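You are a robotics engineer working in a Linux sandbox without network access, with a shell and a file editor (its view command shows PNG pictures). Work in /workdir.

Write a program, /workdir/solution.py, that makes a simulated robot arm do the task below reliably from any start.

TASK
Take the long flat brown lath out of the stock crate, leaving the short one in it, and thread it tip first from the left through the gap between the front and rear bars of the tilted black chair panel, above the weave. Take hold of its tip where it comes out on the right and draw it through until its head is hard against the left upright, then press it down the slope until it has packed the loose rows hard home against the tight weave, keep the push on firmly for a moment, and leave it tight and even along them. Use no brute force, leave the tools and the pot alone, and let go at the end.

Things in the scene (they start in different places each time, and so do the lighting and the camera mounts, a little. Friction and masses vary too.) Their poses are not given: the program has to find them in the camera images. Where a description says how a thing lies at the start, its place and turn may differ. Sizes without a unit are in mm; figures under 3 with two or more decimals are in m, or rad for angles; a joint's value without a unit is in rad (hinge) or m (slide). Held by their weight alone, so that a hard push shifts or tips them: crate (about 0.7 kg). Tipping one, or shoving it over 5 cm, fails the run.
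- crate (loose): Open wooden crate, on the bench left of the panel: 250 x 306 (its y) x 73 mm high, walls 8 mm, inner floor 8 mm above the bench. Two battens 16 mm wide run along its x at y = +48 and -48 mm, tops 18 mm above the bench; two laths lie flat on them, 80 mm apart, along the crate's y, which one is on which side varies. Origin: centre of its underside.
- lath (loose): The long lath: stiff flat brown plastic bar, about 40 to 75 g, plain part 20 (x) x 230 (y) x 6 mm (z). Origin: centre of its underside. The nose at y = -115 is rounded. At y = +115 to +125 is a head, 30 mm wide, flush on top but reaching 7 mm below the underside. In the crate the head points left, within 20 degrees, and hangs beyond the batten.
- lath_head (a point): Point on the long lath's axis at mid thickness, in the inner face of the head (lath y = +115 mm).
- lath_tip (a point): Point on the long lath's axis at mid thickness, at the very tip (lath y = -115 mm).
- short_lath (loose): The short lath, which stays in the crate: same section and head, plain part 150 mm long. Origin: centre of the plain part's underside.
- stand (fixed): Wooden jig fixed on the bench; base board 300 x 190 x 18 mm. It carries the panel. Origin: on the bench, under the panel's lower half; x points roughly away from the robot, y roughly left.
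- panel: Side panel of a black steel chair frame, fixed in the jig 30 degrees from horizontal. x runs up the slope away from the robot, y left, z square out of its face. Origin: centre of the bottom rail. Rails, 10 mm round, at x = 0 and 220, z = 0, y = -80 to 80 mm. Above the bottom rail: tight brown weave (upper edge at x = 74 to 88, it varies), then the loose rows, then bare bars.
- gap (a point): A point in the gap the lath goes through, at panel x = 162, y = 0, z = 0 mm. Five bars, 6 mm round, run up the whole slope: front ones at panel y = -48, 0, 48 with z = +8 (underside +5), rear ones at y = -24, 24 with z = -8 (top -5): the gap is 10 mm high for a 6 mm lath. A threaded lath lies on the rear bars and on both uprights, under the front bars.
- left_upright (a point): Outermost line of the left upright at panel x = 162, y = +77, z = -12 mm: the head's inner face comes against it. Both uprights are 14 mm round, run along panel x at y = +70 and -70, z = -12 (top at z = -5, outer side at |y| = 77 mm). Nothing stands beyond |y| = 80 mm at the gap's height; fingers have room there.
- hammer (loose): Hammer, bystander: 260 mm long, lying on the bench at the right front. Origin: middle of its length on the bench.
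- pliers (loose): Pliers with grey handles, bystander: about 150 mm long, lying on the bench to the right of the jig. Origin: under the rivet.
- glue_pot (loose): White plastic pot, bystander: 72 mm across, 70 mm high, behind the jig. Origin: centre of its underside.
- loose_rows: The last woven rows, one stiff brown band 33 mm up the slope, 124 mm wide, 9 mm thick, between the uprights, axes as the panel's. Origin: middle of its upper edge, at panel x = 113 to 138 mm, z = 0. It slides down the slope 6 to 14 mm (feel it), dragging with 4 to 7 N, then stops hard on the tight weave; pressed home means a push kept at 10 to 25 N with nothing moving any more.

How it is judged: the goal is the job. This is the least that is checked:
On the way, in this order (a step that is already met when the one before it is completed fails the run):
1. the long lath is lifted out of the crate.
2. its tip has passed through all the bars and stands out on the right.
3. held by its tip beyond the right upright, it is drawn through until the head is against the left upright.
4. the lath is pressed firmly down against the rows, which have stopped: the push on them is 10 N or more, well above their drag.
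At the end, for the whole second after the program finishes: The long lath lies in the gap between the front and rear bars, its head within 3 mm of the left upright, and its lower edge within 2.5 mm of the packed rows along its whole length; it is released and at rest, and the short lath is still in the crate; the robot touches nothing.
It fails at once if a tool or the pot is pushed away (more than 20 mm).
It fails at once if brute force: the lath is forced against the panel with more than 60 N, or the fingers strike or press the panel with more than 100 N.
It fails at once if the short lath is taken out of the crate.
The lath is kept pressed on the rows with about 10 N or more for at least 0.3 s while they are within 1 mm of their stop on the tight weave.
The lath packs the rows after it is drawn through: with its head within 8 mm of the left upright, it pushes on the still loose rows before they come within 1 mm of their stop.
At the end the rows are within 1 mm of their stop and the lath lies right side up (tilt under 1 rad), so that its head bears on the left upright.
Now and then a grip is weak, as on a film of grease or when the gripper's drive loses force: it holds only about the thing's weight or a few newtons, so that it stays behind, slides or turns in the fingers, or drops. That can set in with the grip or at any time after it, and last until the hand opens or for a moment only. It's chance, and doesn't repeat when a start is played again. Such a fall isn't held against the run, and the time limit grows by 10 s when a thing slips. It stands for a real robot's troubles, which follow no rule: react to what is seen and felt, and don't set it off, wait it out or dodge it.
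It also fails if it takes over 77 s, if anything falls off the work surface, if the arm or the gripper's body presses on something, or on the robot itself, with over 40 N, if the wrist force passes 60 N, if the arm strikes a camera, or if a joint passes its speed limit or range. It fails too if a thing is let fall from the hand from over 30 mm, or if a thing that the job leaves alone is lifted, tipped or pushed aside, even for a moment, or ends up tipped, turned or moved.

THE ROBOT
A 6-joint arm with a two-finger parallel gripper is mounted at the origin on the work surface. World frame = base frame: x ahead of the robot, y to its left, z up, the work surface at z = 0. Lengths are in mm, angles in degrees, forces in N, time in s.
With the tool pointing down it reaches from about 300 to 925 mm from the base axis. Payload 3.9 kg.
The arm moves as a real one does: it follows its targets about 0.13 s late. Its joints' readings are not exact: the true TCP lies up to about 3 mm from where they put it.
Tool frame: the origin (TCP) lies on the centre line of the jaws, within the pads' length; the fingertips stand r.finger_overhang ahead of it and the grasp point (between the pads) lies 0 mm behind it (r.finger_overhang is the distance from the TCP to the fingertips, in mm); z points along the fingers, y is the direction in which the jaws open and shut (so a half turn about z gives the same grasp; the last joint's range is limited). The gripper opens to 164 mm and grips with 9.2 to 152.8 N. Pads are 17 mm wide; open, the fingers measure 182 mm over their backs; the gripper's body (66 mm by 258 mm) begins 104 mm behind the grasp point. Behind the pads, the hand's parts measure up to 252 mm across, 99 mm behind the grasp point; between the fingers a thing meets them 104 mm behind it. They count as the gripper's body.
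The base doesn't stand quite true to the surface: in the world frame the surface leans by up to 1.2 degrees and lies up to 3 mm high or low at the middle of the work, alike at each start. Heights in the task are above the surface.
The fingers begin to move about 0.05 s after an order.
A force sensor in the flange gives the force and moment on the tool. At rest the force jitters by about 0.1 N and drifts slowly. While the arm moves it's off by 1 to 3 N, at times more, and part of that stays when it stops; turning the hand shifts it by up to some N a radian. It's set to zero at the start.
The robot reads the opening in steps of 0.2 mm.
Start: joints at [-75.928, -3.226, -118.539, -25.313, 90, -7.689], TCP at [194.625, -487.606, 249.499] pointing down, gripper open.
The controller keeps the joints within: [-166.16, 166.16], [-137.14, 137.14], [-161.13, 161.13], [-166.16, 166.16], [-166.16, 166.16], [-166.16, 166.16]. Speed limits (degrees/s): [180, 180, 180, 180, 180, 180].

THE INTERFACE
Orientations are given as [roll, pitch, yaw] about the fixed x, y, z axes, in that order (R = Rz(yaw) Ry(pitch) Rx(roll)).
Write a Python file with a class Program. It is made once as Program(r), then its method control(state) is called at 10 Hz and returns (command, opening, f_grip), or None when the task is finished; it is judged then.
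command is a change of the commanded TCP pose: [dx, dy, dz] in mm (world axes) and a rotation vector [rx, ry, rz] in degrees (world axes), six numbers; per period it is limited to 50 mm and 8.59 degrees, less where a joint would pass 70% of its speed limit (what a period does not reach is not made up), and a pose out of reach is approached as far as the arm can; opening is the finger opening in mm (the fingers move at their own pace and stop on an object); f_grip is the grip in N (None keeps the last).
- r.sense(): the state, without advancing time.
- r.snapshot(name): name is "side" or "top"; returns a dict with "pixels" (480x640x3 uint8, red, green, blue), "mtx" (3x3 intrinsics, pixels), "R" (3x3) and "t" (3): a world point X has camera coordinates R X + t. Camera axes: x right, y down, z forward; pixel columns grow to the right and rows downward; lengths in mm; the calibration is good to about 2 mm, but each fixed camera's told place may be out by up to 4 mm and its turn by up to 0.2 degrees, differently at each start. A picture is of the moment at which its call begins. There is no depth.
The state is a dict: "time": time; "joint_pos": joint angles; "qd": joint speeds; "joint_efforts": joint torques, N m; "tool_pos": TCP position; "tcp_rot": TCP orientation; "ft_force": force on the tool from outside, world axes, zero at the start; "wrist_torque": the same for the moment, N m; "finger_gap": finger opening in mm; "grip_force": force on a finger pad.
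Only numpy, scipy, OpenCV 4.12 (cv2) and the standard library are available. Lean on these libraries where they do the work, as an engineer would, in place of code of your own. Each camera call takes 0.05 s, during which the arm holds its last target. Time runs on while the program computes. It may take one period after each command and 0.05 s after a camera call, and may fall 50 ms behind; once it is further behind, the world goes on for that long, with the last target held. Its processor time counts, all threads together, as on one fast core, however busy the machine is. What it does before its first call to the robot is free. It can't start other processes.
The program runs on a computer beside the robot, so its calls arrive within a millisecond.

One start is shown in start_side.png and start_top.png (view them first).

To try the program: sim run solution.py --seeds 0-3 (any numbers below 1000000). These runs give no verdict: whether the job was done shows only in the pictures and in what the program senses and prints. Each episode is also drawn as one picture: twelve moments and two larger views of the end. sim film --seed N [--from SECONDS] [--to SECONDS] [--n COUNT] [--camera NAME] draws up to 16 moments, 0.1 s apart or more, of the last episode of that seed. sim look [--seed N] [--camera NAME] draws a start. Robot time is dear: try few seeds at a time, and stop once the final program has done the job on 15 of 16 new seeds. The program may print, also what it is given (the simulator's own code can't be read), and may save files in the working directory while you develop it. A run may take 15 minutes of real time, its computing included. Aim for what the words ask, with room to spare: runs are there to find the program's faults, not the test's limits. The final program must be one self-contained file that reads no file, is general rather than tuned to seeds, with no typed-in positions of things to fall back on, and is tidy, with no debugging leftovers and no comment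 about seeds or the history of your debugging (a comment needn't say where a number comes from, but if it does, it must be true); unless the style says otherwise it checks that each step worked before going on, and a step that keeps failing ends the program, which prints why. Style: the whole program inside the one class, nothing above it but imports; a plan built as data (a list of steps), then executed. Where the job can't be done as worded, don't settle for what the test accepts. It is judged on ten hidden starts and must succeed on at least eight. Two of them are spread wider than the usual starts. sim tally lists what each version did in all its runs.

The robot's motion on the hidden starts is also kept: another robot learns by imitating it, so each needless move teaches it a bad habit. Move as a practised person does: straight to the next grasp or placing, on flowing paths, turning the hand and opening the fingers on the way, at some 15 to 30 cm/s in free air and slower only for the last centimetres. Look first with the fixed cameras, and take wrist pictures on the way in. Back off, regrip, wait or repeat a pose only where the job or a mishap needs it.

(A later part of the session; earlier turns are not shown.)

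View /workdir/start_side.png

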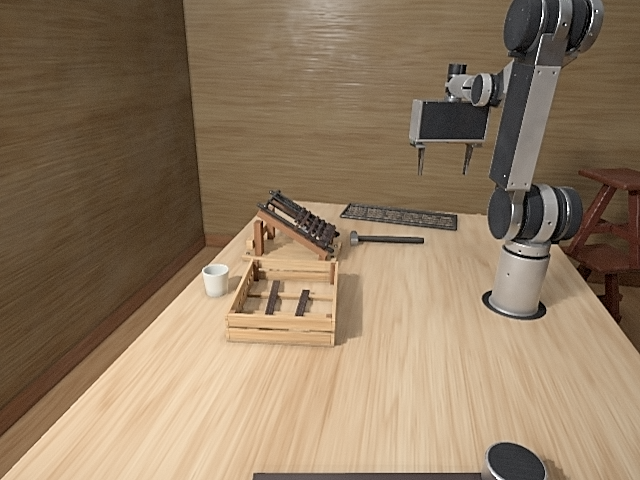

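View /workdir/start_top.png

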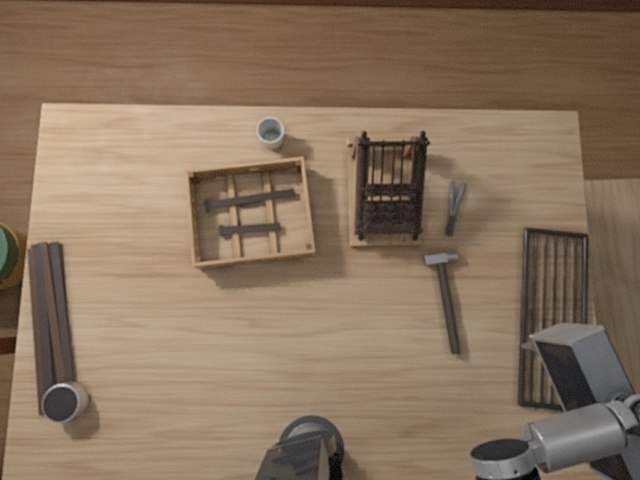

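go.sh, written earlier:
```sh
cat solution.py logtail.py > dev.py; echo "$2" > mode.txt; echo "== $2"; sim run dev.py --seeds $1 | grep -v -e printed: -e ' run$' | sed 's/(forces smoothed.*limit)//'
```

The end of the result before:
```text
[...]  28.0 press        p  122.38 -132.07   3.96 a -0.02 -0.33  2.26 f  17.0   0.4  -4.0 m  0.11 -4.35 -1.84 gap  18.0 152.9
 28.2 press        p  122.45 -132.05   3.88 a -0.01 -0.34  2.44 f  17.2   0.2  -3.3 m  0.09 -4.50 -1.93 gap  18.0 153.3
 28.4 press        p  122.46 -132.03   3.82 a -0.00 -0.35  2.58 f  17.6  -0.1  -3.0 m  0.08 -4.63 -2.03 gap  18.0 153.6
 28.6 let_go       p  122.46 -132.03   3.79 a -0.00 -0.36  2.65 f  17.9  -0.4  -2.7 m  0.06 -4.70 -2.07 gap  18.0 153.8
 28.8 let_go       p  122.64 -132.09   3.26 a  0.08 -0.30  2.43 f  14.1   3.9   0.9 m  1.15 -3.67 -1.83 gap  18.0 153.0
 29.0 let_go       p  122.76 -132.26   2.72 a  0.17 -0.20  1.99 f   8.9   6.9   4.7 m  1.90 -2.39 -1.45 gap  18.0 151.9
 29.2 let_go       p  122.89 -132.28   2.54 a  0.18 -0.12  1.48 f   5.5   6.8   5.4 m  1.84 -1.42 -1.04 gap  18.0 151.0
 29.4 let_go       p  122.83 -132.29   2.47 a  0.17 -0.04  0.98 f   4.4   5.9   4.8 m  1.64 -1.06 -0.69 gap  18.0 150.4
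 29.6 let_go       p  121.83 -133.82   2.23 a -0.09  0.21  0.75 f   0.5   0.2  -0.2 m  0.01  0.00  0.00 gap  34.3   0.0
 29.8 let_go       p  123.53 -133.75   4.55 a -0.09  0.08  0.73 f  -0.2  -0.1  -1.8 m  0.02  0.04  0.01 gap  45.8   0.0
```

```bash
cd /workdir && cat solution.py
```

```bash
cd /workdir && cat go.sh logtail.py edge2.py un.py fin.py; ls; sim tally | tail -30
```

```text
import cv2
import numpy as np
from scipy.ndimage import map_coordinates
from scipy.optimize import least_squares, linprog, minimize
from scipy.spatial.transform import Rotation
from scipy.special import ndtr


class Program:
    """Threads the long lath through the chair panel, draws it home and packs the rows with it.

    Steps are generators that yield one hand pose (position, axes) per control period. The hand's
    axes are those of the lath it holds: x across the jaws, y towards the head, z up the fingers.
    """

    # Each step, with the remedy for its failure. A remedy returns the step to go on with.
    PLAN = [
        ("survey", None),
        ("pick", "recover_lath"),
        ("carry", "recover_lath"),
        ("feel_upright", "recover_lath"),
        ("thread", "recover_threading"),
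        ("lay_by_rows", "recover_threading"),
        ("take_tip", "recover_tip"),
        ("draw", "recover_tip"),
        ("press", "recover_tip"),
        ("let_go", None),
    ]
    TRIES = 5

    DT = 0.1
    UP = np.array([0.0, 0.0, 1.0])
    TOOL_IN_HAND = np.array([[0.0, -1, 0], [-1, 0, 0], [0, 0, -1]])
    BENCH_PLANE = (-0.0157, -0.006, 13.2)  # z = a x + b y + c, measured by touching the bench
    PANEL_HEIGHT = 75.0   # bottom rail above the bench
    LATH_HEIGHT = 21.0    # middle of a lath on the battens, above the bench
    HOLD = np.array([0.0, 95.0, 4.0])  # TCP from the middle of the carried lath
    REACH = 210.0         # from there to the tip
    THREADED_Y = 95.0     # panel y of the fingers once the lath is pushed in
    TIP_HOLD_Y = -98.0    # panel y at which the tip is taken
    TIP_OUT_Y = -103.0    # the tip must stand out at least so far for that
    TIP_HOME_Y = -153.0   # panel y of the tip with the head on the upright
    GRIP = 150.0
    PUSH = 18.0           # force on the rows
    PULL = 6.0            # force that tells that the head is on the upright
    PAD_TWIST = 43.0      # N m / rad, the lath's springiness between the pads

    class Mishap(Exception):
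        """A step has not worked."""

    def __init__(self, r):
        self.r = r
        self.state = r.sense()
        self.pos, self.rot = self.measured()  # the commanded pose from here on
        self.opening = self.state["finger_gap"]
        self.zero = np.zeros(6)
        normal = (-self.BENCH_PLANE[0], -self.BENCH_PLANE[1], 1)
        self.bench = Rotation.align_vectors([normal], [self.UP])[0].as_matrix()
        self.poses = self.execute()

    def control(self, state):
        self.state = state
        pose = next(self.poses, None)
        if pose is None:
            return None
        turn = Rotation.from_matrix(pose[1] @ self.rot.T).as_rotvec(degrees=True)
        command = np.r_[pose[0] - self.pos, turn]
        self.pos, self.rot = pose
        return command, self.opening, self.GRIP

    def execute(self):
        names = [name for name, _ in self.PLAN]
        failures = dict.fromkeys(names, 0)
        index = 0
        while index < len(names):
            self.step, remedy = self.PLAN[index]
            try:
                yield from getattr(self, self.step)()
                index += 1
            except self.Mishap as mishap:
                print(f"{self.state['time']:.1f} s, {self.step}: {mishap}")
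                failures[self.step] += 1
                try:
                    self.require(remedy and failures[self.step] < self.TRIES, f"{self.step} cannot be done")
                    index = names.index((yield from getattr(self, remedy)()))
                except self.Mishap as reason:
                    print(f"Giving up: {reason}")
                    return
        print("The lath is threaded, drawn home and packed.")

    def require(self, condition, otherwise):
        if not condition:
            raise self.Mishap(otherwise)

    # ---------------------------------------------------------------- steps

    def survey(self):
        """Finds the panel, the rows and the lath in one look from above."""
        self.first = self.look()
        self.origin, self.axes = self.find_panel()
        self.rows = self.find_rows()
        self.lane = self.choose_lane()
        self.lath = self.slot = self.find_lath(self.first)
        self.lath_wood, self.empty = self.paint_out_lath()
        yield from self.wait(1)

    def pick(self):
        """Takes the lath by its edges, next to the head."""
        centre, axes = self.lath
        hold = centre + axes @ self.HOLD
        legs = [(hold + 110 * self.UP, axes, 280), (hold + 25 * self.UP, axes, 200), (hold, axes, 70)]
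        past_panel = self.at(110, 110, 0)[1]
        if self.pos[1] < past_panel:
            x = np.interp(past_panel, (self.pos[1], hold[1]), (self.pos[0], hold[0]))
            halfway = self.about("z", (self.yaw(self.rot) + self.yaw(axes)) / 2)
            legs.insert(0, (np.array([max(x, 400), past_panel, self.pos[2]]), halfway, 280))
        self.opening = 56
        yield from self.path(*legs)
        yield from self.close()
        self.check_grip()

    def carry(self):
        """Lifts the lath out and brings its tip over the left upright, tilted like the panel."""
        self.zero = self.wrench()
        for pose in self.path((self.pos + 100 * self.UP, self.rot, 180),
                              (self.at(self.lane, self.REACH + 85, 38), self.axes, 220),
                              (self.at(self.lane, self.REACH + 61, 14), self.axes, 100)):
            self.check_grip()
            self.require(np.hypot(*self.load()[1, ::2]) < 0.5, "the lath catches on something")
            yield pose

    def feel_upright(self):
        """Lowers the tip onto the left upright, whose top is level with the floor of the gap."""
        yield from self.wait(1)
        yield from self.arrive()
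        heights, forces = [], []
        while len(forces) < 5 or np.mean(forces[-2:]) - np.mean(forces[:4]) < 1.5:
            self.check_grip()
            self.require(self.where()[2] > -17, "the tip finds no upright")
            yield self.nudge(0, 0, -1.1)
            heights.append(self.where(self.measured()[0])[2])
            forces.append(self.load()[0, 2])

        def spring(p):
            offset, stiffness, touch = p
            return offset + stiffness * np.maximum(touch - heights, 0) - forces

        touch = least_squares(spring, (0, 0.3, heights[-1] + 5)).x[2]
        self.require(touch < 11, "the tip touches too early")
        self.level = touch + 1.5
        yield from self.path((self.at(*self.where()[:2], self.level), self.axes, 40), blend=2)

    def thread(self):
        """Pushes the lath in, giving way to the bars, and looks for its tip on the right."""
        stride = 0.0
        while (left := self.where()[1] - self.THREADED_Y) > 0.1:
            force = self.load()[0]
            self.require(self.holding(), "the lath has left the fingers")
            self.require(force[1] < 7, "the lath jams")
            stride = min(stride + 2, 6, 1 + 0.4 * left, left)
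            yield self.nudge(0, -stride, self.give(force[2], 0.1, 1.2))
        yield from self.wait(2)
        self.level = self.where()[2]
        self.tip = self.find_tip(self.look(1), self.THREADED_Y - self.REACH)
        self.require(self.tip[1] < self.TIP_OUT_Y, "the tip does not stand out far enough")
        self.camera_shift = self.where()[0] - self.tip[0]

    def lay_by_rows(self):
        """Lets go of the lath just above the rows, so that it has no room to slide."""
        way = max(self.tip[0] - (self.rows + 16), 0)
        for pose in self.path((self.pos + self.axes @ (-way, 0, -1), self.axes, 25 + way / 2), blend=2):
            if self.load()[0, 0] > 3:
                break
            yield pose
        yield from self.wait(1)
        self.tip_hold = np.array([self.where(self.measured()[0])[0], self.TIP_HOLD_Y, self.level - 2])
        yield from self.release()

    def take_tip(self):
        """Steps over the panel, unless the hand is on the right already, and grips the tip."""
        x, y, z = self.tip_hold
        legs = [(self.at(x, y, z), self.axes, 100)]
        if self.where()[1] > y:
            legs[:0] = [(self.at(*self.where()[:2], z + 45), self.axes, 170), (self.at(x, y, z + 45), self.axes, 260)]
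        yield from self.path(*legs)
        yield from self.arrive()
        yield from self.close()
        self.check_grip()

    def draw(self):
        """Pulls on the tip until the head stops on the left upright."""
        home = self.where()[1] + self.TIP_HOME_Y - self.tip[1]
        yield self.nudge(0, -1, 0.5)
        while (force := self.load()[0])[1] < self.PULL:
            left = self.where()[1] - home
            self.check_grip()
            self.require(left > -10, "the tip slides in the fingers")
            yield self.nudge(0, -np.clip(0.35 * (left - 3), 1, 4), self.give(force[2], 0.03, 1))
        self.require(self.where(self.measured()[0])[1] - home < 12, "the lath sticks before its head is home")

    def press(self):
        """Pushes down the slope until nothing moves, and keeps the push on.

        The hand turns so that the push bears near the middle of the rows, which it can only do
        with the lath flush along them. The head is kept a hair off the upright meanwhile, as its
        friction there would feel just like the rows.
        """
        start = self.where(self.measured()[0]) + (0, 1, 0)
        yield from self.path((self.at(*start[:2], self.where()[2]), self.rot, 30), blend=2)
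        kept = []
        for _ in range(120):
            force, uneven = self.load()[0], self.unevenness()
            x, y, _ = self.where(self.measured()[0])
            self.check_grip()
            self.require(x > start[0] - 35, "the rows do not stop")
            kept = kept + [x] if abs(force[0] - self.PUSH) < 3 and abs(uneven) < 0.35 else []
            if len(kept) >= 9 and np.ptp(kept[-9:]) < 0.4:
                return
            turn = np.clip(-0.3 * uneven / self.PAD_TWIST, -0.006, 0.006)
            yield self.nudge(np.clip(0.06 * (force[0] - self.PUSH), -0.9, 0.9) + 40 * turn,
                             self.give(force[1], 0.06, 1) + 0.2 * (start[1] - y),
                             self.give(force[2], 0.02, 1), turn)
        raise self.Mishap("the push does not settle")

    def let_go(self):
        """Eases off, opens and lifts the hand clear."""
        yield from self.ease_off()
        yield from self.release()
        yield from self.path((self.pos + 60 * self.axes[:, 2], self.rot, 170))

    # ---------------------------------------------------------------- remedies

    def recover_lath(self):
        """Lays the lath back where it came from while it still hangs in the fingers, then starts anew."""
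        centre, axes = self.lath
        hold = centre + axes @ self.HOLD + 2 * self.UP
        legs = [(hold + min(20, self.pos[2] - hold[2]) * self.UP, axes, 150), (hold, axes, 70)]
        if np.linalg.norm((self.pos - hold)[:2]) > 10:
            legs.insert(0, (hold + 95 * self.UP, axes, 180))
        for pose in self.path(*legs):
            if not self.holding():
                break
            yield pose
        return (yield from self.look_again())

    def recover_threading(self):
        """Backs a jammed lath out; otherwise leaves it in the gap and takes a new hold."""
        x, y, z = self.where()
        if self.holding() and self.load()[0, 1] > 4:
            for pose in self.path((self.at(x, self.REACH + 66, z), self.axes, 80),
                                  (self.at(x, self.REACH + 85, 38), self.axes, 100)):
                if not self.holding():
                    break
                yield pose
            return (yield from self.recover_lath())
        return (yield from self.look_again())

    def recover_tip(self):
        """Lets go, draws the open fingers off the tip to see it, and takes it afresh."""
        expected_y = self.tip[1] + self.where()[1] - self.tip_hold[1]
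        yield from self.ease_off()
        yield from self.release()
        yield from self.path((self.at(self.where()[0], -205, self.level - 2), self.axes, 150))
        yield from self.wait(1)
        self.tip = self.find_tip(self.look(), expected_y)
        if self.tip[1] >= self.TIP_OUT_Y:
            return (yield from self.look_again())
        self.tip_hold = np.array([self.tip[0] + self.camera_shift + 1.5,
                                  min(self.tip[1] + 16, self.TIP_HOLD_Y), self.level - 2])
        return "take_tip"

    def look_again(self):
        """Takes the arm out of the camera's way, finds the lath, and gets it ready for a step."""
        for _ in range(self.TRIES):
            yield from self.release()
            aside = np.array([450, self.slot[0][1] + 250, 290])
            yield from self.path((self.pos + 100 * self.rot[:, 2], self.rot, 200), (aside, self.bench, 280))
            yield from self.wait(1)
            view = self.look()
            ends = self.find_stray(view)
            head, tip = (self.where(self.on_sight_line(end, self.at(0, 0, -2), self.axes[:, 2])) for end in ends)
            if tip[1] < 45 and head[1] > 80 and self.rows < tip[0] < 215:
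                return (yield from self.retake_in_gap(head, tip))
            crate = self.find_crate()
            centre, axes = self.resting_pose(ends, crate)
            on_battens = abs(axes[2, 1] - self.bench[2, 1]) < 0.01 and axes[1, 1] > 0.87
            if on_battens and self.room(view, crate, centre + self.HOLD[1] * axes[:, 1], axes) > 10:
                self.lath = self.find_lath(view)
                return "pick"
            yield from self.fetch(view, crate, centre, axes)
        raise self.Mishap("the lath will not lie flat in the crate")

    def retake_in_gap(self, head, tip):
        """Takes a partly threaded lath by its head end again and squares it to the panel."""
        passed = [bar for bar in (48, 0, -48) if bar > tip[1]]
        droop = np.degrees(4 / (70 - min(passed))) if tip[1] > -55 else 0
        skew = np.degrees(np.arctan2(tip[0] - head[0], head[1] - tip[1]))
        axes = self.axes @ self.about("z", skew) @ self.about("x", -droop)
        on_upright = self.at(np.interp(70, (tip[1], head[1]), (tip[0], head[0])), 70, self.level - 1.5)
        out = max(np.linalg.norm(head - tip) * (head[1] - 70) / (head[1] - tip[1]) - 30, self.THREADED_Y - 70)
        hold = on_upright + out * axes[:, 1]
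        yield from self.path((hold + 60 * axes[:, 2], axes, 250), (hold, axes, 80))
        yield from self.close()
        yield from self.path((self.at(self.lane, 70 + out, self.level), self.axes, 40))
        yield from self.tare()
        return "thread"

    def fetch(self, view, crate, centre, axes):
        """Takes the lath wherever the fingers have room, and lays it back on the battens."""
        spots = centre + np.arange(90, -80, -5)[:, None] * axes[:, 1]
        rooms = np.array([self.room(view, crate, spot, axes) for spot in spots])
        best = np.where(rooms < 20, 20 - rooms, 0.1 * (rooms - 20)).argmin()  # low, where its height is surest
< truncated lines 313-415 >
... that a joint's limit has cut short."""
        yield from self.tare()
        if np.linalg.norm(self.measured()[0] - self.pos) > 2.5:
            goal = (self.pos, self.rot, 50)
            self.pos, self.rot = self.measured()
            yield from self.path(goal)
            yield from self.tare()

    def load(self):
        """Force and moment since the last tare, in the panel's axes."""
        return (self.wrench() - self.zero).reshape(2, 3) @ self.axes

    @staticmethod
    def give(force, gain, deadband):
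        """How far to yield to a force in one period."""
        return np.clip(gain * (force - np.clip(force, -deadband, deadband)), -0.4, 0.4)

    # ---------------------------------------------------------------- geometry

    @staticmethod
    def about(axes, degrees):
        return Rotation.from_euler(axes, degrees, degrees=True).as_matrix()

    @staticmethod
    def yaw(axes):
        return np.degrees(np.arctan2(axes[1, 0], axes[0, 0]))

    def on_bench(self, x, y, height):
        a, b, c = self.BENCH_PLANE
        return np.stack(np.broadcast_arrays(x, y, a * x + b * y + c + height), -1)

    def at(self, x, y, z):
        """World place of a point of the panel."""
        return self.origin + np.stack(np.broadcast_arrays(x, y, z), -1) @ self.axes.T

    def where(self, point=None):
        """Panel coordinates of a world point, by default of the commanded TCP."""
        return ((self.pos if point is None else point) - self.origin) @ self.axes

    def choose_lane(self):
        """Panel x to thread at: close above the rows, or higher if the elbow cannot fold so far."""
        hand, link, sideways, shoulder = 303, 219, 70, 280  # the arm's sizes, fitted to its joint readings
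        normal = self.axes[:, 2]
        for x in np.arange(self.rows + 24, 195, 2):
            wrist = self.at(x, np.arange(self.THREADED_Y, 300, 10), 0) + hand * normal
            heading = np.arctan2(wrist[:, 1], wrist[:, 0]) - np.arcsin(sideways / np.hypot(*wrist.T[:2]))
            outward = np.column_stack([np.cos(heading), np.sin(heading)])
            tilt = np.arctan2(-outward @ normal[:2], normal[2])
            span = np.hypot((wrist[:, :2] * outward).sum(1) - link * np.cos(tilt),
                            wrist[:, 2] - shoulder - link * np.sin(tilt))
            if span.min() > 153:  # shoulder to fourth joint; 143 at the elbow's limit
                break
        return x

    def on_sight_line(self, point, plane_point, normal):
        """Where the camera's line of sight to a point meets a plane."""
        eye = -self.first["R"].T @ self.first["t"]
        return eye + (point - eye) * ((plane_point - eye) @ normal) / ((point - eye) @ normal)

    def ground(self, places, crate):
        """Height above the bench of the crate or the jig's board at world places."""
        x, y = abs((places[..., :2] - crate[0]) @ crate[1]).T
        inside = (x < 125) & (y < 153)
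        jig_x, jig_y = ((places - self.origin) @ self.axes @ self.about("y", 30)).T[:2]
        return np.select([inside & ((x > 116) | (y > 143)), inside & (abs(y - 48) < 8), inside,
                          (abs(jig_x - 100) < 150) & (abs(jig_y) < 95)], [73.0, 18, 8, 18], 0)

    def resting_pose(self, ends, crate):
        """Centre and axes of a lath seen between two ends, lying as low as the ground lets it."""
        share = np.linspace(0.02, 0.98, 116)
        weights = np.column_stack([1 - share, share])
        thickness = np.where(share < 0.04, 10, 3)
        heights = (70, 70)
        for _ in range(3):
            points = np.array([self.on_sight_line(end, self.on_bench(0, 0, height), self.bench[:, 2])
                               for end, height in zip(ends, heights)])
            floor = self.ground(weights @ points, crate) + thickness
            heights = linprog((0.58, 0.42), -weights, -floor).x
        head, tip = points
        along = (head - tip) / np.linalg.norm(head - tip)
        yaw, rise = np.arctan2(-along[0], along[1]), np.arcsin(along[2])
        return (head + tip) / 2 - 5 * along, self.about("ZX", np.degrees([yaw, rise]))

    def room(self, view, crate, spot, axes):
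        """Free depth for the open fingers below a spot on the lath; none if the hand would hit something."""
        hand = self.about("z", self.yaw(axes))
        fingers = spot + [(x, y, 0) for x in np.r_[-36:-17:3, 18:37:3] for y in range(-16, 17, 2)] @ hand.T
        body = spot + [(x, y, 85) for x in range(-135, 136, 15) for y in (-40, 0, 40)] @ hand.T
        floor = self.on_bench(fingers[:, 0], fingers[:, 1], self.ground(fingers, crate))
        other_thing = self.sample(view, "wood", floor) < 1.3 * self.lath_wood
        x, y, z = self.where(np.r_[fingers, body]).T
        if other_thing.mean() > 0.03 or np.any((x > -60) & (x < 262) & (abs(y) < 94) & (z < 22)):
            return 0.0
        return spot[2] - floor[:, 2].max()

    # ---------------------------------------------------------------- vision

    def look(self, count=2):
        """The top view's planes; red minus blue tells wood from the rest even in shade or glare."""
        shots = [self.r.snapshot("top") for _ in range(count)]
        red, green, blue = cv2.split(np.mean([shot["pixels"] for shot in shots], 0, dtype=np.float32))
        return dict(shots[0], red=red, green=green, wood=red - blue)

    @staticmethod
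    def project(view, points):
        u, v, w = np.moveaxis((points @ view["R"].T + view["t"]) @ view["mtx"].T, -1, 0)
        return np.array([u / w, v / w])

    def sample(self, view, plane, points):
        """Values of a picture's plane at world points."""
        return map_coordinates(view[plane], self.project(view, points)[::-1], order=1, mode="nearest")

    def search(self, view, height, outline, half_size, ys):
        """Best match (score, [x, y, yaw]) of a dark outline at some height above the bench."""
        xs = np.arange(220.0, 950, 4)
        plan = self.sample(view, "wood", self.on_bench(xs[:, None], ys, height))
        matches = []
        for yaw in range(-36, 37, 3):
            axes = self.about("z", yaw)[:2, :2]
            n, m = (abs(axes) @ half_size / 4).astype(int)
            grid = 4.0 * np.moveaxis(np.mgrid[-n:n + 1, -m:m + 1], 0, -1) @ axes
            template = cv2.GaussianBlur(-outline(grid[..., 0], grid[..., 1]).astype(np.float32), (0, 0), 1.2)
            _, score, _, (j, i) = cv2.minMaxLoc(cv2.matchTemplate(plan, template, cv2.TM_CCOEFF_NORMED))
            matches.append((score, xs[i + n], ys[j + m], yaw))
        return max(matches)[0], np.array(max(matches)[1:])

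    @staticmethod
    def refine(cost, starts):
        """The (x, y, yaw) of least cost near the best of some starts."""
        start = min(starts, key=cost)
        options = dict(initial_simplex=start + np.eye(4, 3) * (2, 2, 1), xatol=0.03, fatol=0.01)
        return minimize(cost, start, method="Nelder-Mead", options=options).x

    def fit_lines(self, image, lines, pose, starts):
        """Fits a thing's (x, y, yaw) so that its lines, as (point, step aside), are darker than their sides."""
        view = dict(self.first, image=image)
        on, aside = np.array(lines, float).transpose(1, 0, 2)
        points = np.array([on, on + aside, on - aside])

        def cost(p):
            origin, axes = pose(p)
            return self.sample(view, "image", origin + points @ axes.T).mean(1) @ (1, -0.5, -0.5)

        return pose(self.refine(cost, starts))

    def find_panel(self):
        """Origin and axes of the panel: found by its outline, then fitted to its bare rods."""
        height = self.PANEL_HEIGHT + 55

        def outline(x, y):
            x, y = x / np.cos(np.pi / 6) + 110, abs(y)
            weave = (y < 77) & (x > -8) & (x < 125)
            frame = (abs(y - 70) < 8) & (abs(x - 110) < 135) | (y < 80) & (abs(x - 220) < 6)
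            return (weave | frame) + 0.3 * ((y < 60) & (x >= 125) & (x < 214))

        def pose(p):
            axes = self.bench @ self.about("ZY", (p[2], -30))
            return self.on_bench(p[0], p[1], height) - 110 * axes[:, 0], axes

        score, guess = self.search(self.first, height, outline, (135, 105), np.arange(-520.0, 400, 4))
        self.require(score > 0.5, "the panel is not to be seen")
        bars = ((-48, 8), (-24, -8), (0, 8), (24, -8), (48, 8))
        rods = [((x, y, z), (0, 7, 0)) for x in range(144, 210, 3) for y, z in bars]
        rods += [((220, y, 0), (10, 0, 0)) for y in range(-56, 57, 2)]
        rods += [((x, y, -12), (0, 12, 0)) for x in np.r_[-22:-9, 232:245] for y in (-70, 70)]
        image = cv2.GaussianBlur(self.first["red"], (0, 0), 0.6) + self.first["wood"]
        return self.fit_lines(image, rods, pose, guess + np.mgrid[-4:5:4, -6:7:3, -4:5:2].reshape(3, -1).T)

    def find_rows(self):
        """Panel x of the upper edge of the loose rows."""
        xs = np.arange(100.0, 152)
        profile = self.sample(self.first, "red", self.at(xs[:, None], np.arange(-40, 41, 2), 4)).mean(1)
        rise = np.convolve(profile, np.repeat([1, 0, -1], [5, 1, 5]), "valid")
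        return xs[5 + rise.argmax()]

    def find_lath(self, view):
        """Centre and axes of the long lath where it lies flat on the battens."""
        def outline(x, y, blur=2.0):
            plain = ndtr((10 - abs(x)) / blur) * ndtr((115 - abs(y)) / blur)
            return plain + ndtr((15 - abs(x)) / blur) * (ndtr((y - 115) / blur) - ndtr((y - 125) / blur))

        score, guess = self.search(view, self.LATH_HEIGHT, outline, (28, 152), np.arange(self.origin[1] + 60, 760, 4))
        self.require(score > 0.55, "the long lath is not to be seen")
        local = np.mgrid[-22:23:2, -132:141:2].reshape(2, -1).T
        places = guess[:2] + local @ self.about("z", guess[2])[:2, :2].T
        seen = self.sample(view, "wood", self.on_bench(*places.T, self.LATH_HEIGHT))

        def misfit(p):
            cover = outline(*((places - p[:2]) @ self.about("z", p[2])[:2, :2]).T, blur=7.0)
            shades = np.column_stack([cover] + [(1 - cover) * (local[:, 1] / 100) ** k for k in range(3)])
            return shades @ np.linalg.lstsq(shades, seen, rcond=None)[0] - seen

        x, y, yaw = least_squares(misfit, guess, max_nfev=10).x
        return self.on_bench(x, y, self.LATH_HEIGHT), self.bench @ self.about("z", yaw)

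    def find_crate(self):
        """Centre (x, y) and plane axes of the crate, fitted to its rim and battens."""
        def pose(p):
            return self.on_bench(p[0], p[1], 0), self.bench @ self.about("z", p[2])

        lines = [((x, y, 73), (11, 0, 0)) for x in (-121, 121) for y in range(-140, 141, 8)]
        lines += [((x, y, 73), (0, 11, 0)) for y in (-149, 149) for x in range(-112, 113, 8)]
        lines += [((x, y, 18), (0, 15, 0)) for y in (-48, 48) for x in range(-100, 101, 8)]
        centre, axes = self.slot
        starts = [np.r_[(centre + axes @ (x, y, 0))[:2], self.yaw(axes) + turn]
                  for x in np.r_[-52:-27:6, 28:53:6] for y in range(-18, 19, 6) for turn in range(-4, 5, 2)]
        centre, axes = self.fit_lines(0.75 * self.first["green"] - self.first["red"], lines, pose, starts)
        return centre[:2], axes[:2, :2]

    def paint_out_lath(self):
        """The lath's shade, and the first picture as it would be without the lath."""
        centre, axes = self.slot
        shade = np.median(self.sample(self.first, "wood", centre + np.arange(-90, 91)[:, None] * axes[:, 1]))
        corners = centre + np.array([(-24, -128, 0), (24, -128, 0), (24, 138, 0), (-24, 138, 0)]) @ axes.T
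        mask = np.zeros(self.first["wood"].shape, np.uint8)
        cv2.fillConvexPoly(mask, self.project(self.first, corners).T.round().astype(np.int32), 1)
        wood = cv2.inpaint(self.first["wood"].clip(0, 255).astype(np.uint8), mask, 3, cv2.INPAINT_TELEA)
        return shade, dict(self.first, wood=wood.astype(np.float32))

    def lath_evidence(self, view, points):
        """About 1 where a lath now hides wood, below 0 where wood still shows, 0 over dark things."""
        now, before = (self.sample(v, "wood", points) for v in (view, self.empty))
        contrast = np.percentile(before, 75) - self.lath_wood
        return ((now - before) ** 2 - (now - self.lath_wood) ** 2) / contrast ** 2

    def find_tip(self, view, expected_y):
        """Panel x and y of the threaded lath's tip, from how far it hides the first picture.

        Where the background looks like the lath, the expected y decides.
        """
        xs, ys = np.arange(self.rows - 15, self.lane + 25), np.arange(20.0, self.TIP_HOME_Y - 1, -1)
        evidence = cv2.blur(self.lath_evidence(view, self.at(xs[:, None], ys, -2)), (1, 19))
        x = xs[evidence.cumsum(1).max(1).argmax()]
        strip = self.at(x + np.array([-19, -5, 0, 5, 19])[:, None], ys, -2)
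        evidence = np.zeros(len(ys))
        for plane in ("red", "wood"):
            now, before = (self.sample(v, plane, strip) for v in (view, self.first))
            light = np.clip((now[[0, 4]].sum(0) + 20) / (abs(before[[0, 4]].sum(0)) + 20), 0.5, 1.3)
            lath = np.median(now[1:4, ys > -45])
            evidence += ((now[1:4] - light * before[1:4]) ** 2 - (now[1:4] - lath) ** 2).mean(0)
        evidence = (evidence.clip(-300, 300) + 120 * np.sign(ys - expected_y)) * (ys < -84)
        return np.array([x, ys[evidence.cumsum().argmax()]])

    def find_stray(self, view):
        """Points on the lines of sight to the head and the tip of a lath lying anywhere."""
        height = 45.0
        xs, ys = np.arange(250.0, 880, 4), np.arange(self.origin[1] - 180, self.slot[0][1] + 200, 4)
        plan = self.lath_evidence(view, self.on_bench(xs[:, None], ys, height)).clip(-0.3, 1).astype(np.float32)
        grid = 4.0 * np.moveaxis(np.mgrid[-31:32, -31:32], 0, -1)
        matches = []
        for yaw in range(-90, 90, 3):
            x, y = np.moveaxis(abs(grid @ self.about("z", yaw)[:2, :2]), -1, 0)
            bar, sides = (x < 8) & (y < 115), (abs(x - 24) < 6) & (y < 115)
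            fit = (cv2.filter2D(plan, -1, bar / bar.sum(), borderType=cv2.BORDER_CONSTANT)
                   - 2 * cv2.filter2D(plan.clip(0, 1), -1, sides / sides.sum(), borderType=cv2.BORDER_CONSTANT))
            _, score, _, (j, i) = cv2.minMaxLoc(fit)
            matches.append((score, xs[i], ys[j], yaw))
        score, *guess = max(matches)
        self.require(score > 0.2, "the long lath is not to be seen")

        def strip(p, width, length):
            local = np.moveaxis(np.mgrid[-width:width + 1:width, -length:length + 1], 0, -1)
            return self.on_bench(*np.moveaxis(p[:2] + local @ self.about("z", p[2])[:2, :2].T, -1, 0), height)

        pose = self.refine(lambda p: -self.lath_evidence(view, strip(p, 8, 110)).mean(), [np.array(guess)])
        line = strip(pose, 4, 170)
        total = (self.lath_evidence(view, line).mean(0) - 0.02).cumsum()
        return line[1, [170 + total[170:].argmax(), total[:170].argmin()]]
```

```text
cat solution.py logtail.py > dev.py; echo "$2" > mode.txt; echo "== $2"; sim run dev.py --seeds $1 | grep -v -e printed: -e ' run$' | sed 's/(forces smoothed.*limit)//'


_P = Program
class Program(_P):
    def look(self, *a):
        v = super().look(*a)
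        self.__dict__.setdefault('_views', []).append((self.state['time'], 'top', v))
        return v
    def let_go(self):
        if 'photo' in self._m: self.look(4)
        yield from super().let_go()
    def resting_pose(self, *a):
        c, A = super().resting_pose(*a); print('  rest', c.round(), 'yaw %.0f rise %.1f' % (self.yaw(A), np.degrees(np.arcsin(A[2, 1])))); return c, A
    def retake_in_gap(self, h, t):
        print('  in gap', h.round(), t.round()); return super().retake_in_gap(h, t)
    def find_tip(self, *v):
        t = super().find_tip(*v); print('  tip', t, 'hand', self.where().round(1), 'rows', self.rows); return t
    def control(self, state):
        import time, pickle
        if not hasattr(self, '_m'):
            self._m = open('mode.txt').read().split(); self._c = 0; self._on = False; self._ps = None; self._j = (0, '')
        if self._on and 'silent' in self._m: state = dict(state, grip_force=150.)
        out = super().control(state)
        if self._m and self.step == self._m[0]:
            self._c += 1
            if self._c == int(self._m[1]): self._on = True; print('  inject at %.1f' % state['time'])
        if self._on and self.opening > 40: self._on = False
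        if self._on and out: out = (out[0], float(self._m[2]), out[2])
        if not hasattr(self, '_f'):
            self._n = 'd/log_%d_%d' % (self.origin[0], -self.origin[1]); self._f = open(self._n + '.txt', 'w'); print(self._n)
        self._j = min(self._j, (round(state['joint_pos'][2]), self.step))
        p, R = self.measured()
        p = self.where(p); a = Rotation.from_matrix(self.axes.T @ R).as_rotvec(degrees=True)
        f, m = self.load()
        self._f.write('%5.1f %-12s p %7.2f %7.2f %6.2f a %5.2f %5.2f %5.2f f %5.1f %5.1f %5.1f m %5.2f %5.2f %5.2f gap %5.1f %5.1f\n' % (state['time'], self.step, *p, *a, *f, *m, state['finger_gap'], state['grip_force'])); self._f.flush()
        if out is None:
            print('j3 min', self._j)
            self.look(6); self.look(1)
            pickle.dump((self._views, self.origin, self.axes), open(self._n + '.pkl', 'wb'))
        return out
import sys,glob,os
from per import *
def mid(v,o,R,ys,c,hw):
    xs=np.arange(c-32,c+32,.25);p=rectify(v,o,R,xs,ys,'red').mean(1);g=np.gradient(cv2.GaussianBlur(p[:,None],(0,0),4)[:,0])
    n=int(hw*8);s=g[n:]-g[:-n];i=s.argmax();w=np.clip(s-s[i]/2,0,None)*(abs(np.arange(len(s))-i)<24)
    return (w*(xs[:-n]+hw)).sum()/w.sum()
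for f in sorted(glob.glob('d/log_*.pkl'),key=os.path.getmtime)[-int(sys.argv[1]):]:
    vs,o,R=pickle.load(open(f,'rb'));v=vs[-2][2]
    t=mid(v,o-2*R[:,2],R,np.arange(-112.,-92),125,10.5);h=mid(v,o-5*R[:,2],R,np.arange(81.,85),125,16.5)
    print(f[6:-4].ljust(9),'head %.1f tip %.1f  slope %.2f'%(h,t,np.degrees((h-t)/185)))
import glob,os,sys,numpy as np
for f in sorted(glob.glob('d/log*txt'),key=os.path.getmtime)[-int(sys.argv[1]):]:
    L=[l.split() for l in open(f)];g=lambda n:np.array([[float(x) for x in [l[0]]+l[3:6]+l[11:14]+l[15:18]+[l[-1]]] for l in L if l[1]==n])
    p=g('press');p=p[np.r_[0,np.flatnonzero(np.diff(p[:,0])>.3)+1][-1]:];e=g('let_go');e=e[e[:,-1]>100];la=g('lay_by_rows');th=g('thread')
    print(f[6:-4].ljust(8),'hold %.1fs max %.1f'%((p[:,4]>12).sum()/10,p[:,4].max()),'lever %.0f'%(-1000*p[-1,9]/p[-1,4]),'| lift %.2f dy %.2f endF %.1f lever %.0f'%(e[-1,1]-e[0,1],e[-1,2]-p[0,2],e[-1,4],-1000*e[-1,9]/e[-1,4]),'| travel %.1f layF %.1f thr %.1f %.1f'%(p[0,1]-p[-1,1],la[:,4].max(),abs(th[:,5]).max(),abs(th[:,6]).max()))
import sys,glob,os
from per import *
ims=[]
for f in sorted(glob.glob('d/log_*.pkl'),key=os.path.getmtime)[-int(sys.argv[1]):]:
    vs,o,R=pickle.load(open(f,'rb'))
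    o=o-2*R[:,2]
    a=np.hstack([rectify(v[2],o,R,np.arange(190,60,-.5),np.arange(130,-190,-.5),'red')*1.5 for v in(vs[0],vs[-2])]).clip(0,255).astype('uint8')
    a=cv2.cvtColor(a,cv2.COLOR_GRAY2BGR)
    for y in(87,77,-153): cv2.line(a,(640+(130-y)*2,0),(640+(130-y)*2,70),(0,0,255))
    cv2.putText(a,f[6:-4],(5,20),0,.6,(255,0,0),2)
    ims.append(cv2.resize(a,None,fx=.75,fy=.75,interpolation=cv2.INTER_AREA))
if len(ims)%2: ims.append(ims[0]*0)
cv2.imwrite('v.png',np.vstack([np.hstack(ims[i:i+2]) for i in range(0,len(ims),2)]))
d
dev.py
droptail.py
edge.py
edge2.py
fin.py
go.sh
grab.py
logtail.py
mode.txt
per.py
per2.py
per3.py
pics
probe.py
proto.py
solution.py
start_side.png
start_top.png
t.py
t2.py
t3.py
un.py
v.png
v.py
v1.py
versions 1-5: 28 runs
version 6, dev.py: 1 runs, on seeds 0; peak wrist force 19 N, highest fall 0 mm, largest shift of a thing to be left alone 0 mm
version 7, dev.py: 4 runs, on seeds 1-4; peak wrist force 23 N, highest fall 0 mm, largest shift of a thing to be left alone 0 mm
version 8, dev.py: 8 runs, on seeds 5-12; peak wrist force 3 N, highest fall 33 mm, largest shift of a thing to be left alone 0 mm
version 9, dev.py: 6 runs, on seeds 13-18; peak wrist force 20 N, highest fall 0 mm, largest shift of a thing to be left alone 0 mm
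version 10, dev.py: 4 runs, on seeds 19-22; peak wrist force 17 N, highest fall 0 mm, largest shift of a thing to be left alone 0 mm
version 11, dev.py: 4 runs, on seeds 22-25; peak wrist force 19 N, highest fall 0 mm, largest shift of a thing to be left alone 0 mm
version 12, dev.py: 6 runs, on seeds 25-30; peak wrist force 50 N, highest fall 63 mm, largest shift of a thing to be left alone 0 mm
version 13, dev.py: 4 runs, on seeds 28,30-32; peak wrist force 18 N, highest fall 14 mm, largest shift of a thing to be left alone 0 mm
version 14, dev.py: 1 runs, on seeds 32; peak wrist force 18 N, highest fall 11 mm, largest shift of a thing to be left alone 0 mm
version 15, dev.py: 8 runs, on seeds 100-107; peak wrist force 20 N, highest fall 0 mm, largest shift of a thing to be left alone 0 mm
version 16, dev.py: 8 runs, on seeds 200-207; peak wrist force 20 N, highest fall 0 mm, largest shift of a thing to be left alone 0 mm
version 17, dev.py: 2 runs, on seeds 200,207; peak wrist force 19 N, highest fall 0 mm, largest shift of a thing to be left alone 0 mm
The program as it stands hasn't run.
```

```bash
cd /workdir && sed -n 310,420p solution.py; grep -E "press|let_go" d/log_471_160.txt | tail -45
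```

```text
        spots = centre + np.arange(90, -80, -5)[:, None] * axes[:, 1]
        rooms = np.array([self.room(view, crate, spot, axes) for spot in spots])
        best = np.where(rooms < 20, 20 - rooms, 0.1 * (rooms - 20)).argmin()  # low, where its height is surest
        self.require(rooms[best] > 6, "the fingers have no room beside the lath")
        depth = min(rooms[best] - 5, 16)
        hold = spots[best] + (self.r.finger_overhang - depth) * self.UP
        hand = self.bench @ self.about("z", (self.yaw(axes) + 30) % 180 - 30)
        yield from self.path((np.r_[hold[:2], 150], hand, 250), (hold + 25 * self.UP, hand, 150), (hold, hand, 60))
        yield from self.close()
        slot, slot_axes = self.slot
        middle = slot + slot_axes[:, 1] * ((crate[0] - slot[:2]) @ slot_axes[:2, 1] - 5) + (depth + 4) * self.UP
        turn = slot_axes @ axes.T
        place = middle + turn @ (hold - centre)
        for pose in self.path((np.r_[hold[:2], 170], hand, 150), (np.r_[place[:2], 170], turn @ hand, 200),
                              (place + 25 * self.UP, turn @ hand, 150), (place, turn @ hand, 60)):
            if not self.holding():
                break
            yield pose

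    # ---------------------------------------------------------------- hand

    def measured(self):
        tool = Rotation.from_euler("xyz", self.state["tcp_rot"], degrees=True).as_matrix()
        return np.array(self.state["tool_pos"], float), tool @ self.TOOL_IN_HAND.T

    def path(self, *legs, blend=4):
        """Poses through legs of (position, axes, speed), with rounded corners and soft ends."""
        def flat(pos, axes):
            yaw, pitch, roll = Rotation.from_matrix(axes).as_euler("ZYX", degrees=True)
            return np.r_[pos, (yaw + 90) % 360 - 90, pitch, roll]  # the yaw wraps where the wrist cannot go

        poses, times = [flat(self.pos, self.rot)], [0.0]
        for pos, axes, speed in legs:
            poses.append(flat(pos, axes))
            shift, turn = np.linalg.norm((poses[-1] - poses[-2]).reshape(2, 3), axis=1)
            times.append(times[-1] + max(shift / speed, turn / 55, 1e-3))
        clock = np.arange(0, times[-1] + self.DT, self.DT)
        strides = np.diff([np.interp(clock, times, column) for column in np.transpose(poses)])
        window = np.hanning(blend + 3)[1:-1]
        track = poses[0] + np.cumsum([np.convolve(s, window / window.sum()) for s in strides], 1).T
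        return zip(track[:, :3], self.about("ZYX", track[:, 3:]))

    def nudge(self, x, y, z, twist=0.0):
        """The present pose, shifted along the panel's axes and turned about its normal (rad)."""
        turn = Rotation.from_rotvec(twist * self.axes[:, 2]).as_matrix()
        return self.pos + self.axes @ (x, y, z), turn @ self.rot

    def wait(self, periods):
        for _ in range(periods):
            yield self.pos, self.rot

    def close(self):
        """Grips the lath; a grip that comes out weak is taken once more."""
        for last in (False, True):
            self.opening = 0
            for _ in range(7):
                yield from self.wait(1)
                if self.state["grip_force"] > 0.9 * self.GRIP:
                    break
            if last or not self.holding() or self.state["grip_force"] > self.GRIP / 2:
                break
            yield from self.release()
        self.gripped_gap = self.state["finger_gap"]

    def release(self):
        self.opening = 46
        yield from self.wait(2)
        for _ in range(5):
            if self.state["finger_gap"] > 26:
                return
            yield from self.wait(1)
        raise self.Mishap("the fingers do not open")

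    def holding(self):
        return 16 < self.state["finger_gap"] < 23

    def check_grip(self):
        self.require(self.holding(), "the lath is not in the fingers")
        self.require(self.state["grip_force"] > self.GRIP / 2, "the grip is weak")
        self.require(self.state["finger_gap"] > self.gripped_gap - 1.2, "the lath is slipping off the pads")

    def ease_off(self):
        """Takes off push and twist together, so that nothing springs on opening, and seats the head again."""
        for _ in range(20):
            force, moment = self.load()
            if force[0] < 4.5:
                break
            yield self.nudge(0.04 * force[0], 0.06 * (force[1] - self.PULL), self.give(force[2], 0.02, 1),
                             (0.08 * moment[2] - 0.3 * self.unevenness()) / self.PAD_TWIST)

    def unevenness(self):
        """Moment of the push about its ideal place, just right of the rows' middle (N m)."""
        force, moment = self.load()
        return -moment[2] - force[0] * (-10 - self.where()[1]) / 1000

    def wrench(self):
        return np.r_[self.state["ft_force"], self.state["wrist_torque"]]

    def tare(self):
        yield from self.wait(1)
        first = self.wrench()
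        yield from self.wait(1)
        self.zero = (first + self.wrench()) / 2

    def arrive(self):
        """Tares at the commanded pose, first making up for any way that a joint's limit has cut short."""
        yield from self.tare()
        if np.linalg.norm(self.measured()[0] - self.pos) > 2.5:
            goal = (self.pos, self.rot, 50)
            self.pos, self.rot = self.measured()
            yield from self.path(goal)
 19.4 press        p  136.40 -133.23   1.78 a -0.06 -0.09 -0.04 f   4.4  -1.1  -2.6 m -0.36 -1.21 -0.35 gap  18.2 150.1
 19.6 press        p  135.48 -133.27   1.70 a -0.04 -0.09 -0.02 f   4.9  -0.6  -1.3 m -0.23 -1.35 -0.44 gap  18.2 150.2
 19.6 press        p  134.43 -133.28   1.55 a -0.02 -0.06  0.06 f   4.3   0.4  -0.4 m  0.01 -1.22 -0.39 gap  18.2 150.1
 19.8 press        p  133.44 -133.27   1.41 a  0.00 -0.04  0.12 f   4.5   0.6  -0.1 m  0.19 -1.21 -0.40 gap  18.2 150.1
 19.9 press        p  132.62 -133.28   1.37 a  0.02 -0.04  0.19 f   5.1   1.2   0.1 m  0.39 -1.20 -0.42 gap  18.2 150.2
 19.9 press        p  131.76 -133.37   1.31 a  0.02 -0.03  0.25 f   4.7   2.7  -0.0 m  0.59 -1.20 -0.48 gap  18.2 150.2
 20.1 press        p  130.93 -133.34   1.22 a  0.04 -0.02  0.31 f   4.8   3.2  -0.3 m  0.77 -1.21 -0.50 gap  18.2 150.2
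 20.1 press        p  130.16 -133.40   1.24 a  0.03 -0.02  0.37 f   4.4   3.7  -0.3 m  0.89 -1.20 -0.53 gap  18.2 150.2
 20.2 press        p  129.35 -133.43   1.21 a  0.02 -0.01  0.40 f   4.6   2.9  -0.5 m  0.84 -1.20 -0.54 gap  18.2 150.2
 20.4 press        p  128.50 -133.42   1.22 a  0.01 -0.00  0.41 f   4.5   3.1  -0.7 m  0.84 -1.22 -0.56 gap  18.2 150.3
 20.4 press        p  127.70 -133.41   1.21 a  0.01  0.00  0.42 f   4.4   3.2  -0.4 m  0.81 -1.20 -0.56 gap  18.2 150.3
 20.6 press        p  127.15 -133.43   1.34 a -0.01 -0.03  0.42 f   6.7   2.6  -1.5 m  0.63 -1.77 -0.67 gap  18.2 150.3
 20.6 press        p  126.85 -133.48   1.58 a -0.02 -0.09  0.43 f   9.0   2.0  -2.2 m  0.46 -2.37 -0.78 gap  18.2 150.5
 20.8 press        p  126.68 -133.45   1.76 a -0.02 -0.15  0.49 f  11.0   1.3  -3.3 m  0.27 -2.97 -0.88 gap  18.2 150.6
 20.9 press        p  126.60 -133.46   1.92 a -0.02 -0.20  0.60 f  12.9   0.7  -4.2 m  0.17 -3.43 -1.00 gap  18.2 150.8
 20.9 press        p  126.60 -133.44   1.99 a -0.01 -0.24  0.76 f  14.2   0.7  -4.7 m  0.14 -3.75 -1.14 gap  18.2 151.0
 21.1 press        p  126.58 -133.48   2.00 a -0.00 -0.27  0.96 f  14.8   1.1  -4.7 m  0.18 -3.94 -1.29 gap  18.2 151.3
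 21.1 press        p  126.61 -133.44   1.96 a  0.01 -0.28  1.16 f  15.6   1.1  -4.6 m  0.21 -4.06 -1.47 gap  18.2 151.7
 21.2 press        p  126.67 -133.50   1.95 a  0.01 -0.30  1.36 f  15.8   1.2  -4.3 m  0.24 -4.18 -1.62 gap  18.2 152.0
 21.4 press        p  126.73 -133.49   1.97 a  0.02 -0.32  1.53 f  16.3   1.3  -3.4 m  0.24 -4.36 -1.70 gap  18.2 152.3
 21.4 press        p  126.81 -133.44   1.96 a  0.02 -0.34  1.68 f  16.5   1.4  -3.3 m  0.25 -4.47 -1.79 gap  18.2 152.6
 21.6 press        p  126.83 -133.46   1.93 a  0.03 -0.35  1.79 f  17.4   1.6  -3.2 m  0.25 -4.60 -1.88 gap  18.2 152.8
 21.6 press        p  126.83 -133.47   1.93 a  0.03 -0.35  1.89 f  17.8   1.4  -2.9 m  0.22 -4.72 -1.97 gap  18.2 153.0
 21.8 press        p  126.89 -133.47   1.93 a  0.03 -0.36  1.99 f  17.9   1.0  -3.2 m  0.17 -4.84 -2.04 gap  18.2 153.3
 21.9 press        p  126.87 -133.48   1.91 a  0.03 -0.36  2.07 f  18.4   0.8  -3.3 m  0.12 -4.99 -2.09 gap  18.2 153.5
 21.9 press        p  126.86 -133.47   1.86 a  0.04 -0.36  2.14 f  18.9   0.7  -2.9 m  0.08 -5.11 -2.15 gap  18.2 153.7
 22.1 let_go       p  126.82 -133.44   1.83 a  0.04 -0.36  2.21 f  19.2   0.8  -3.1 m  0.05 -5.20 -2.21 gap  18.2 153.9
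 22.1 let_go       p  127.05 -133.49   1.88 a  0.04 -0.38  2.26 f  17.5   2.8  -2.9 m  0.54 -4.67 -2.16 gap  18.2 153.7
 22.2 let_go       p  127.24 -133.46   1.67 a  0.09 -0.36  2.23 f  15.2   4.5  -1.3 m  1.10 -4.11 -2.07 gap  18.2 153.4
 22.4 let_go       p  127.31 -133.51   1.33 a  0.14 -0.31  2.01 f  12.6   6.7   0.2 m  1.71 -3.41 -1.84 gap  18.2 152.8
 22.4 let_go       p  127.39 -133.59   1.02 a  0.18 -0.26  1.76 f  10.6   5.5   0.5 m  1.39 -2.85 -1.59 gap  18.2 152.1
 22.6 let_go       p  127.44 -133.71   0.80 a  0.18 -0.21  1.48 f   8.3   5.8   1.4 m  1.51 -2.33 -1.35 gap  18.2 151.5
 22.6 let_go       p  127.46 -133.75   0.60 a  0.18 -0.16  1.22 f   6.5   6.6   3.4 m  1.66 -1.82 -1.13 gap  18.2 151.1
 22.8 let_go       p  127.51 -133.77   0.44 a  0.17 -0.12  0.97 f   5.4   6.3   4.2 m  1.71 -1.49 -0.91 gap  18.2 150.7
 22.9 let_go       p  127.46 -133.77   0.27 a  0.18 -0.08  0.74 f   4.3   6.3   4.2 m  1.68 -1.30 -0.73 gap  18.2 150.5
 22.9 let_go       p  126.53 -134.75  -0.05 a  0.00  0.11  0.61 f  -1.2   0.4  -0.5 m -0.01  0.06 -0.00 gap  21.5   0.0
 23.1 let_go       p  126.06 -135.30  -0.25 a -0.08  0.21  0.52 f  -0.1   0.7  -0.7 m  0.02 -0.01 -0.01 gap  34.5   0.0
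 23.1 let_go       p  126.61 -135.43   0.22 a -0.10  0.17  0.49 f  -0.6   0.1  -0.7 m -0.00 -0.02 -0.01 gap  44.3   0.0
 23.2 let_go       p  127.82 -135.28   2.15 a -0.10  0.08  0.50 f  -0.1   0.4  -1.9 m -0.03 -0.05 -0.01 gap  45.8   0.0
 23.4 let_go       p  128.68 -134.80   7.53 a -0.06  0.02  0.52 f   0.0   0.3  -2.5 m -0.01 -0.04 -0.00 gap  46.0   0.0
 23.4 let_go       p  128.79 -134.68  17.54 a -0.05  0.01  0.53 f  -0.5   0.4  -2.0 m -0.01 -0.02 -0.02 gap  46.0   0.0
 23.6 let_go       p  129.03 -134.73  30.92 a -0.07 -0.01  0.55 f  -0.3   0.3  -0.9 m -0.02 -0.03 -0.02 gap  46.0   0.0
 23.6 let_go       p  129.32 -134.80  44.06 a -0.10 -0.05  0.56 f  -0.3   0.1   0.2 m -0.01 -0.04 -0.02 gap  46.0   0.0
 23.8 let_go       p  129.46 -134.78  53.63 a -0.11 -0.08  0.57 f  -0.2  -0.2   0.4 m -0.01 -0.05 -0.01 gap  46.0   0.0
 23.9 let_go       p  129.16 -134.74  58.54 a -0.09 -0.06  0.56 f  -0.6   0.1  -0.3 m -0.01 -0.04 -0.01 gap  46.0   0.0
```

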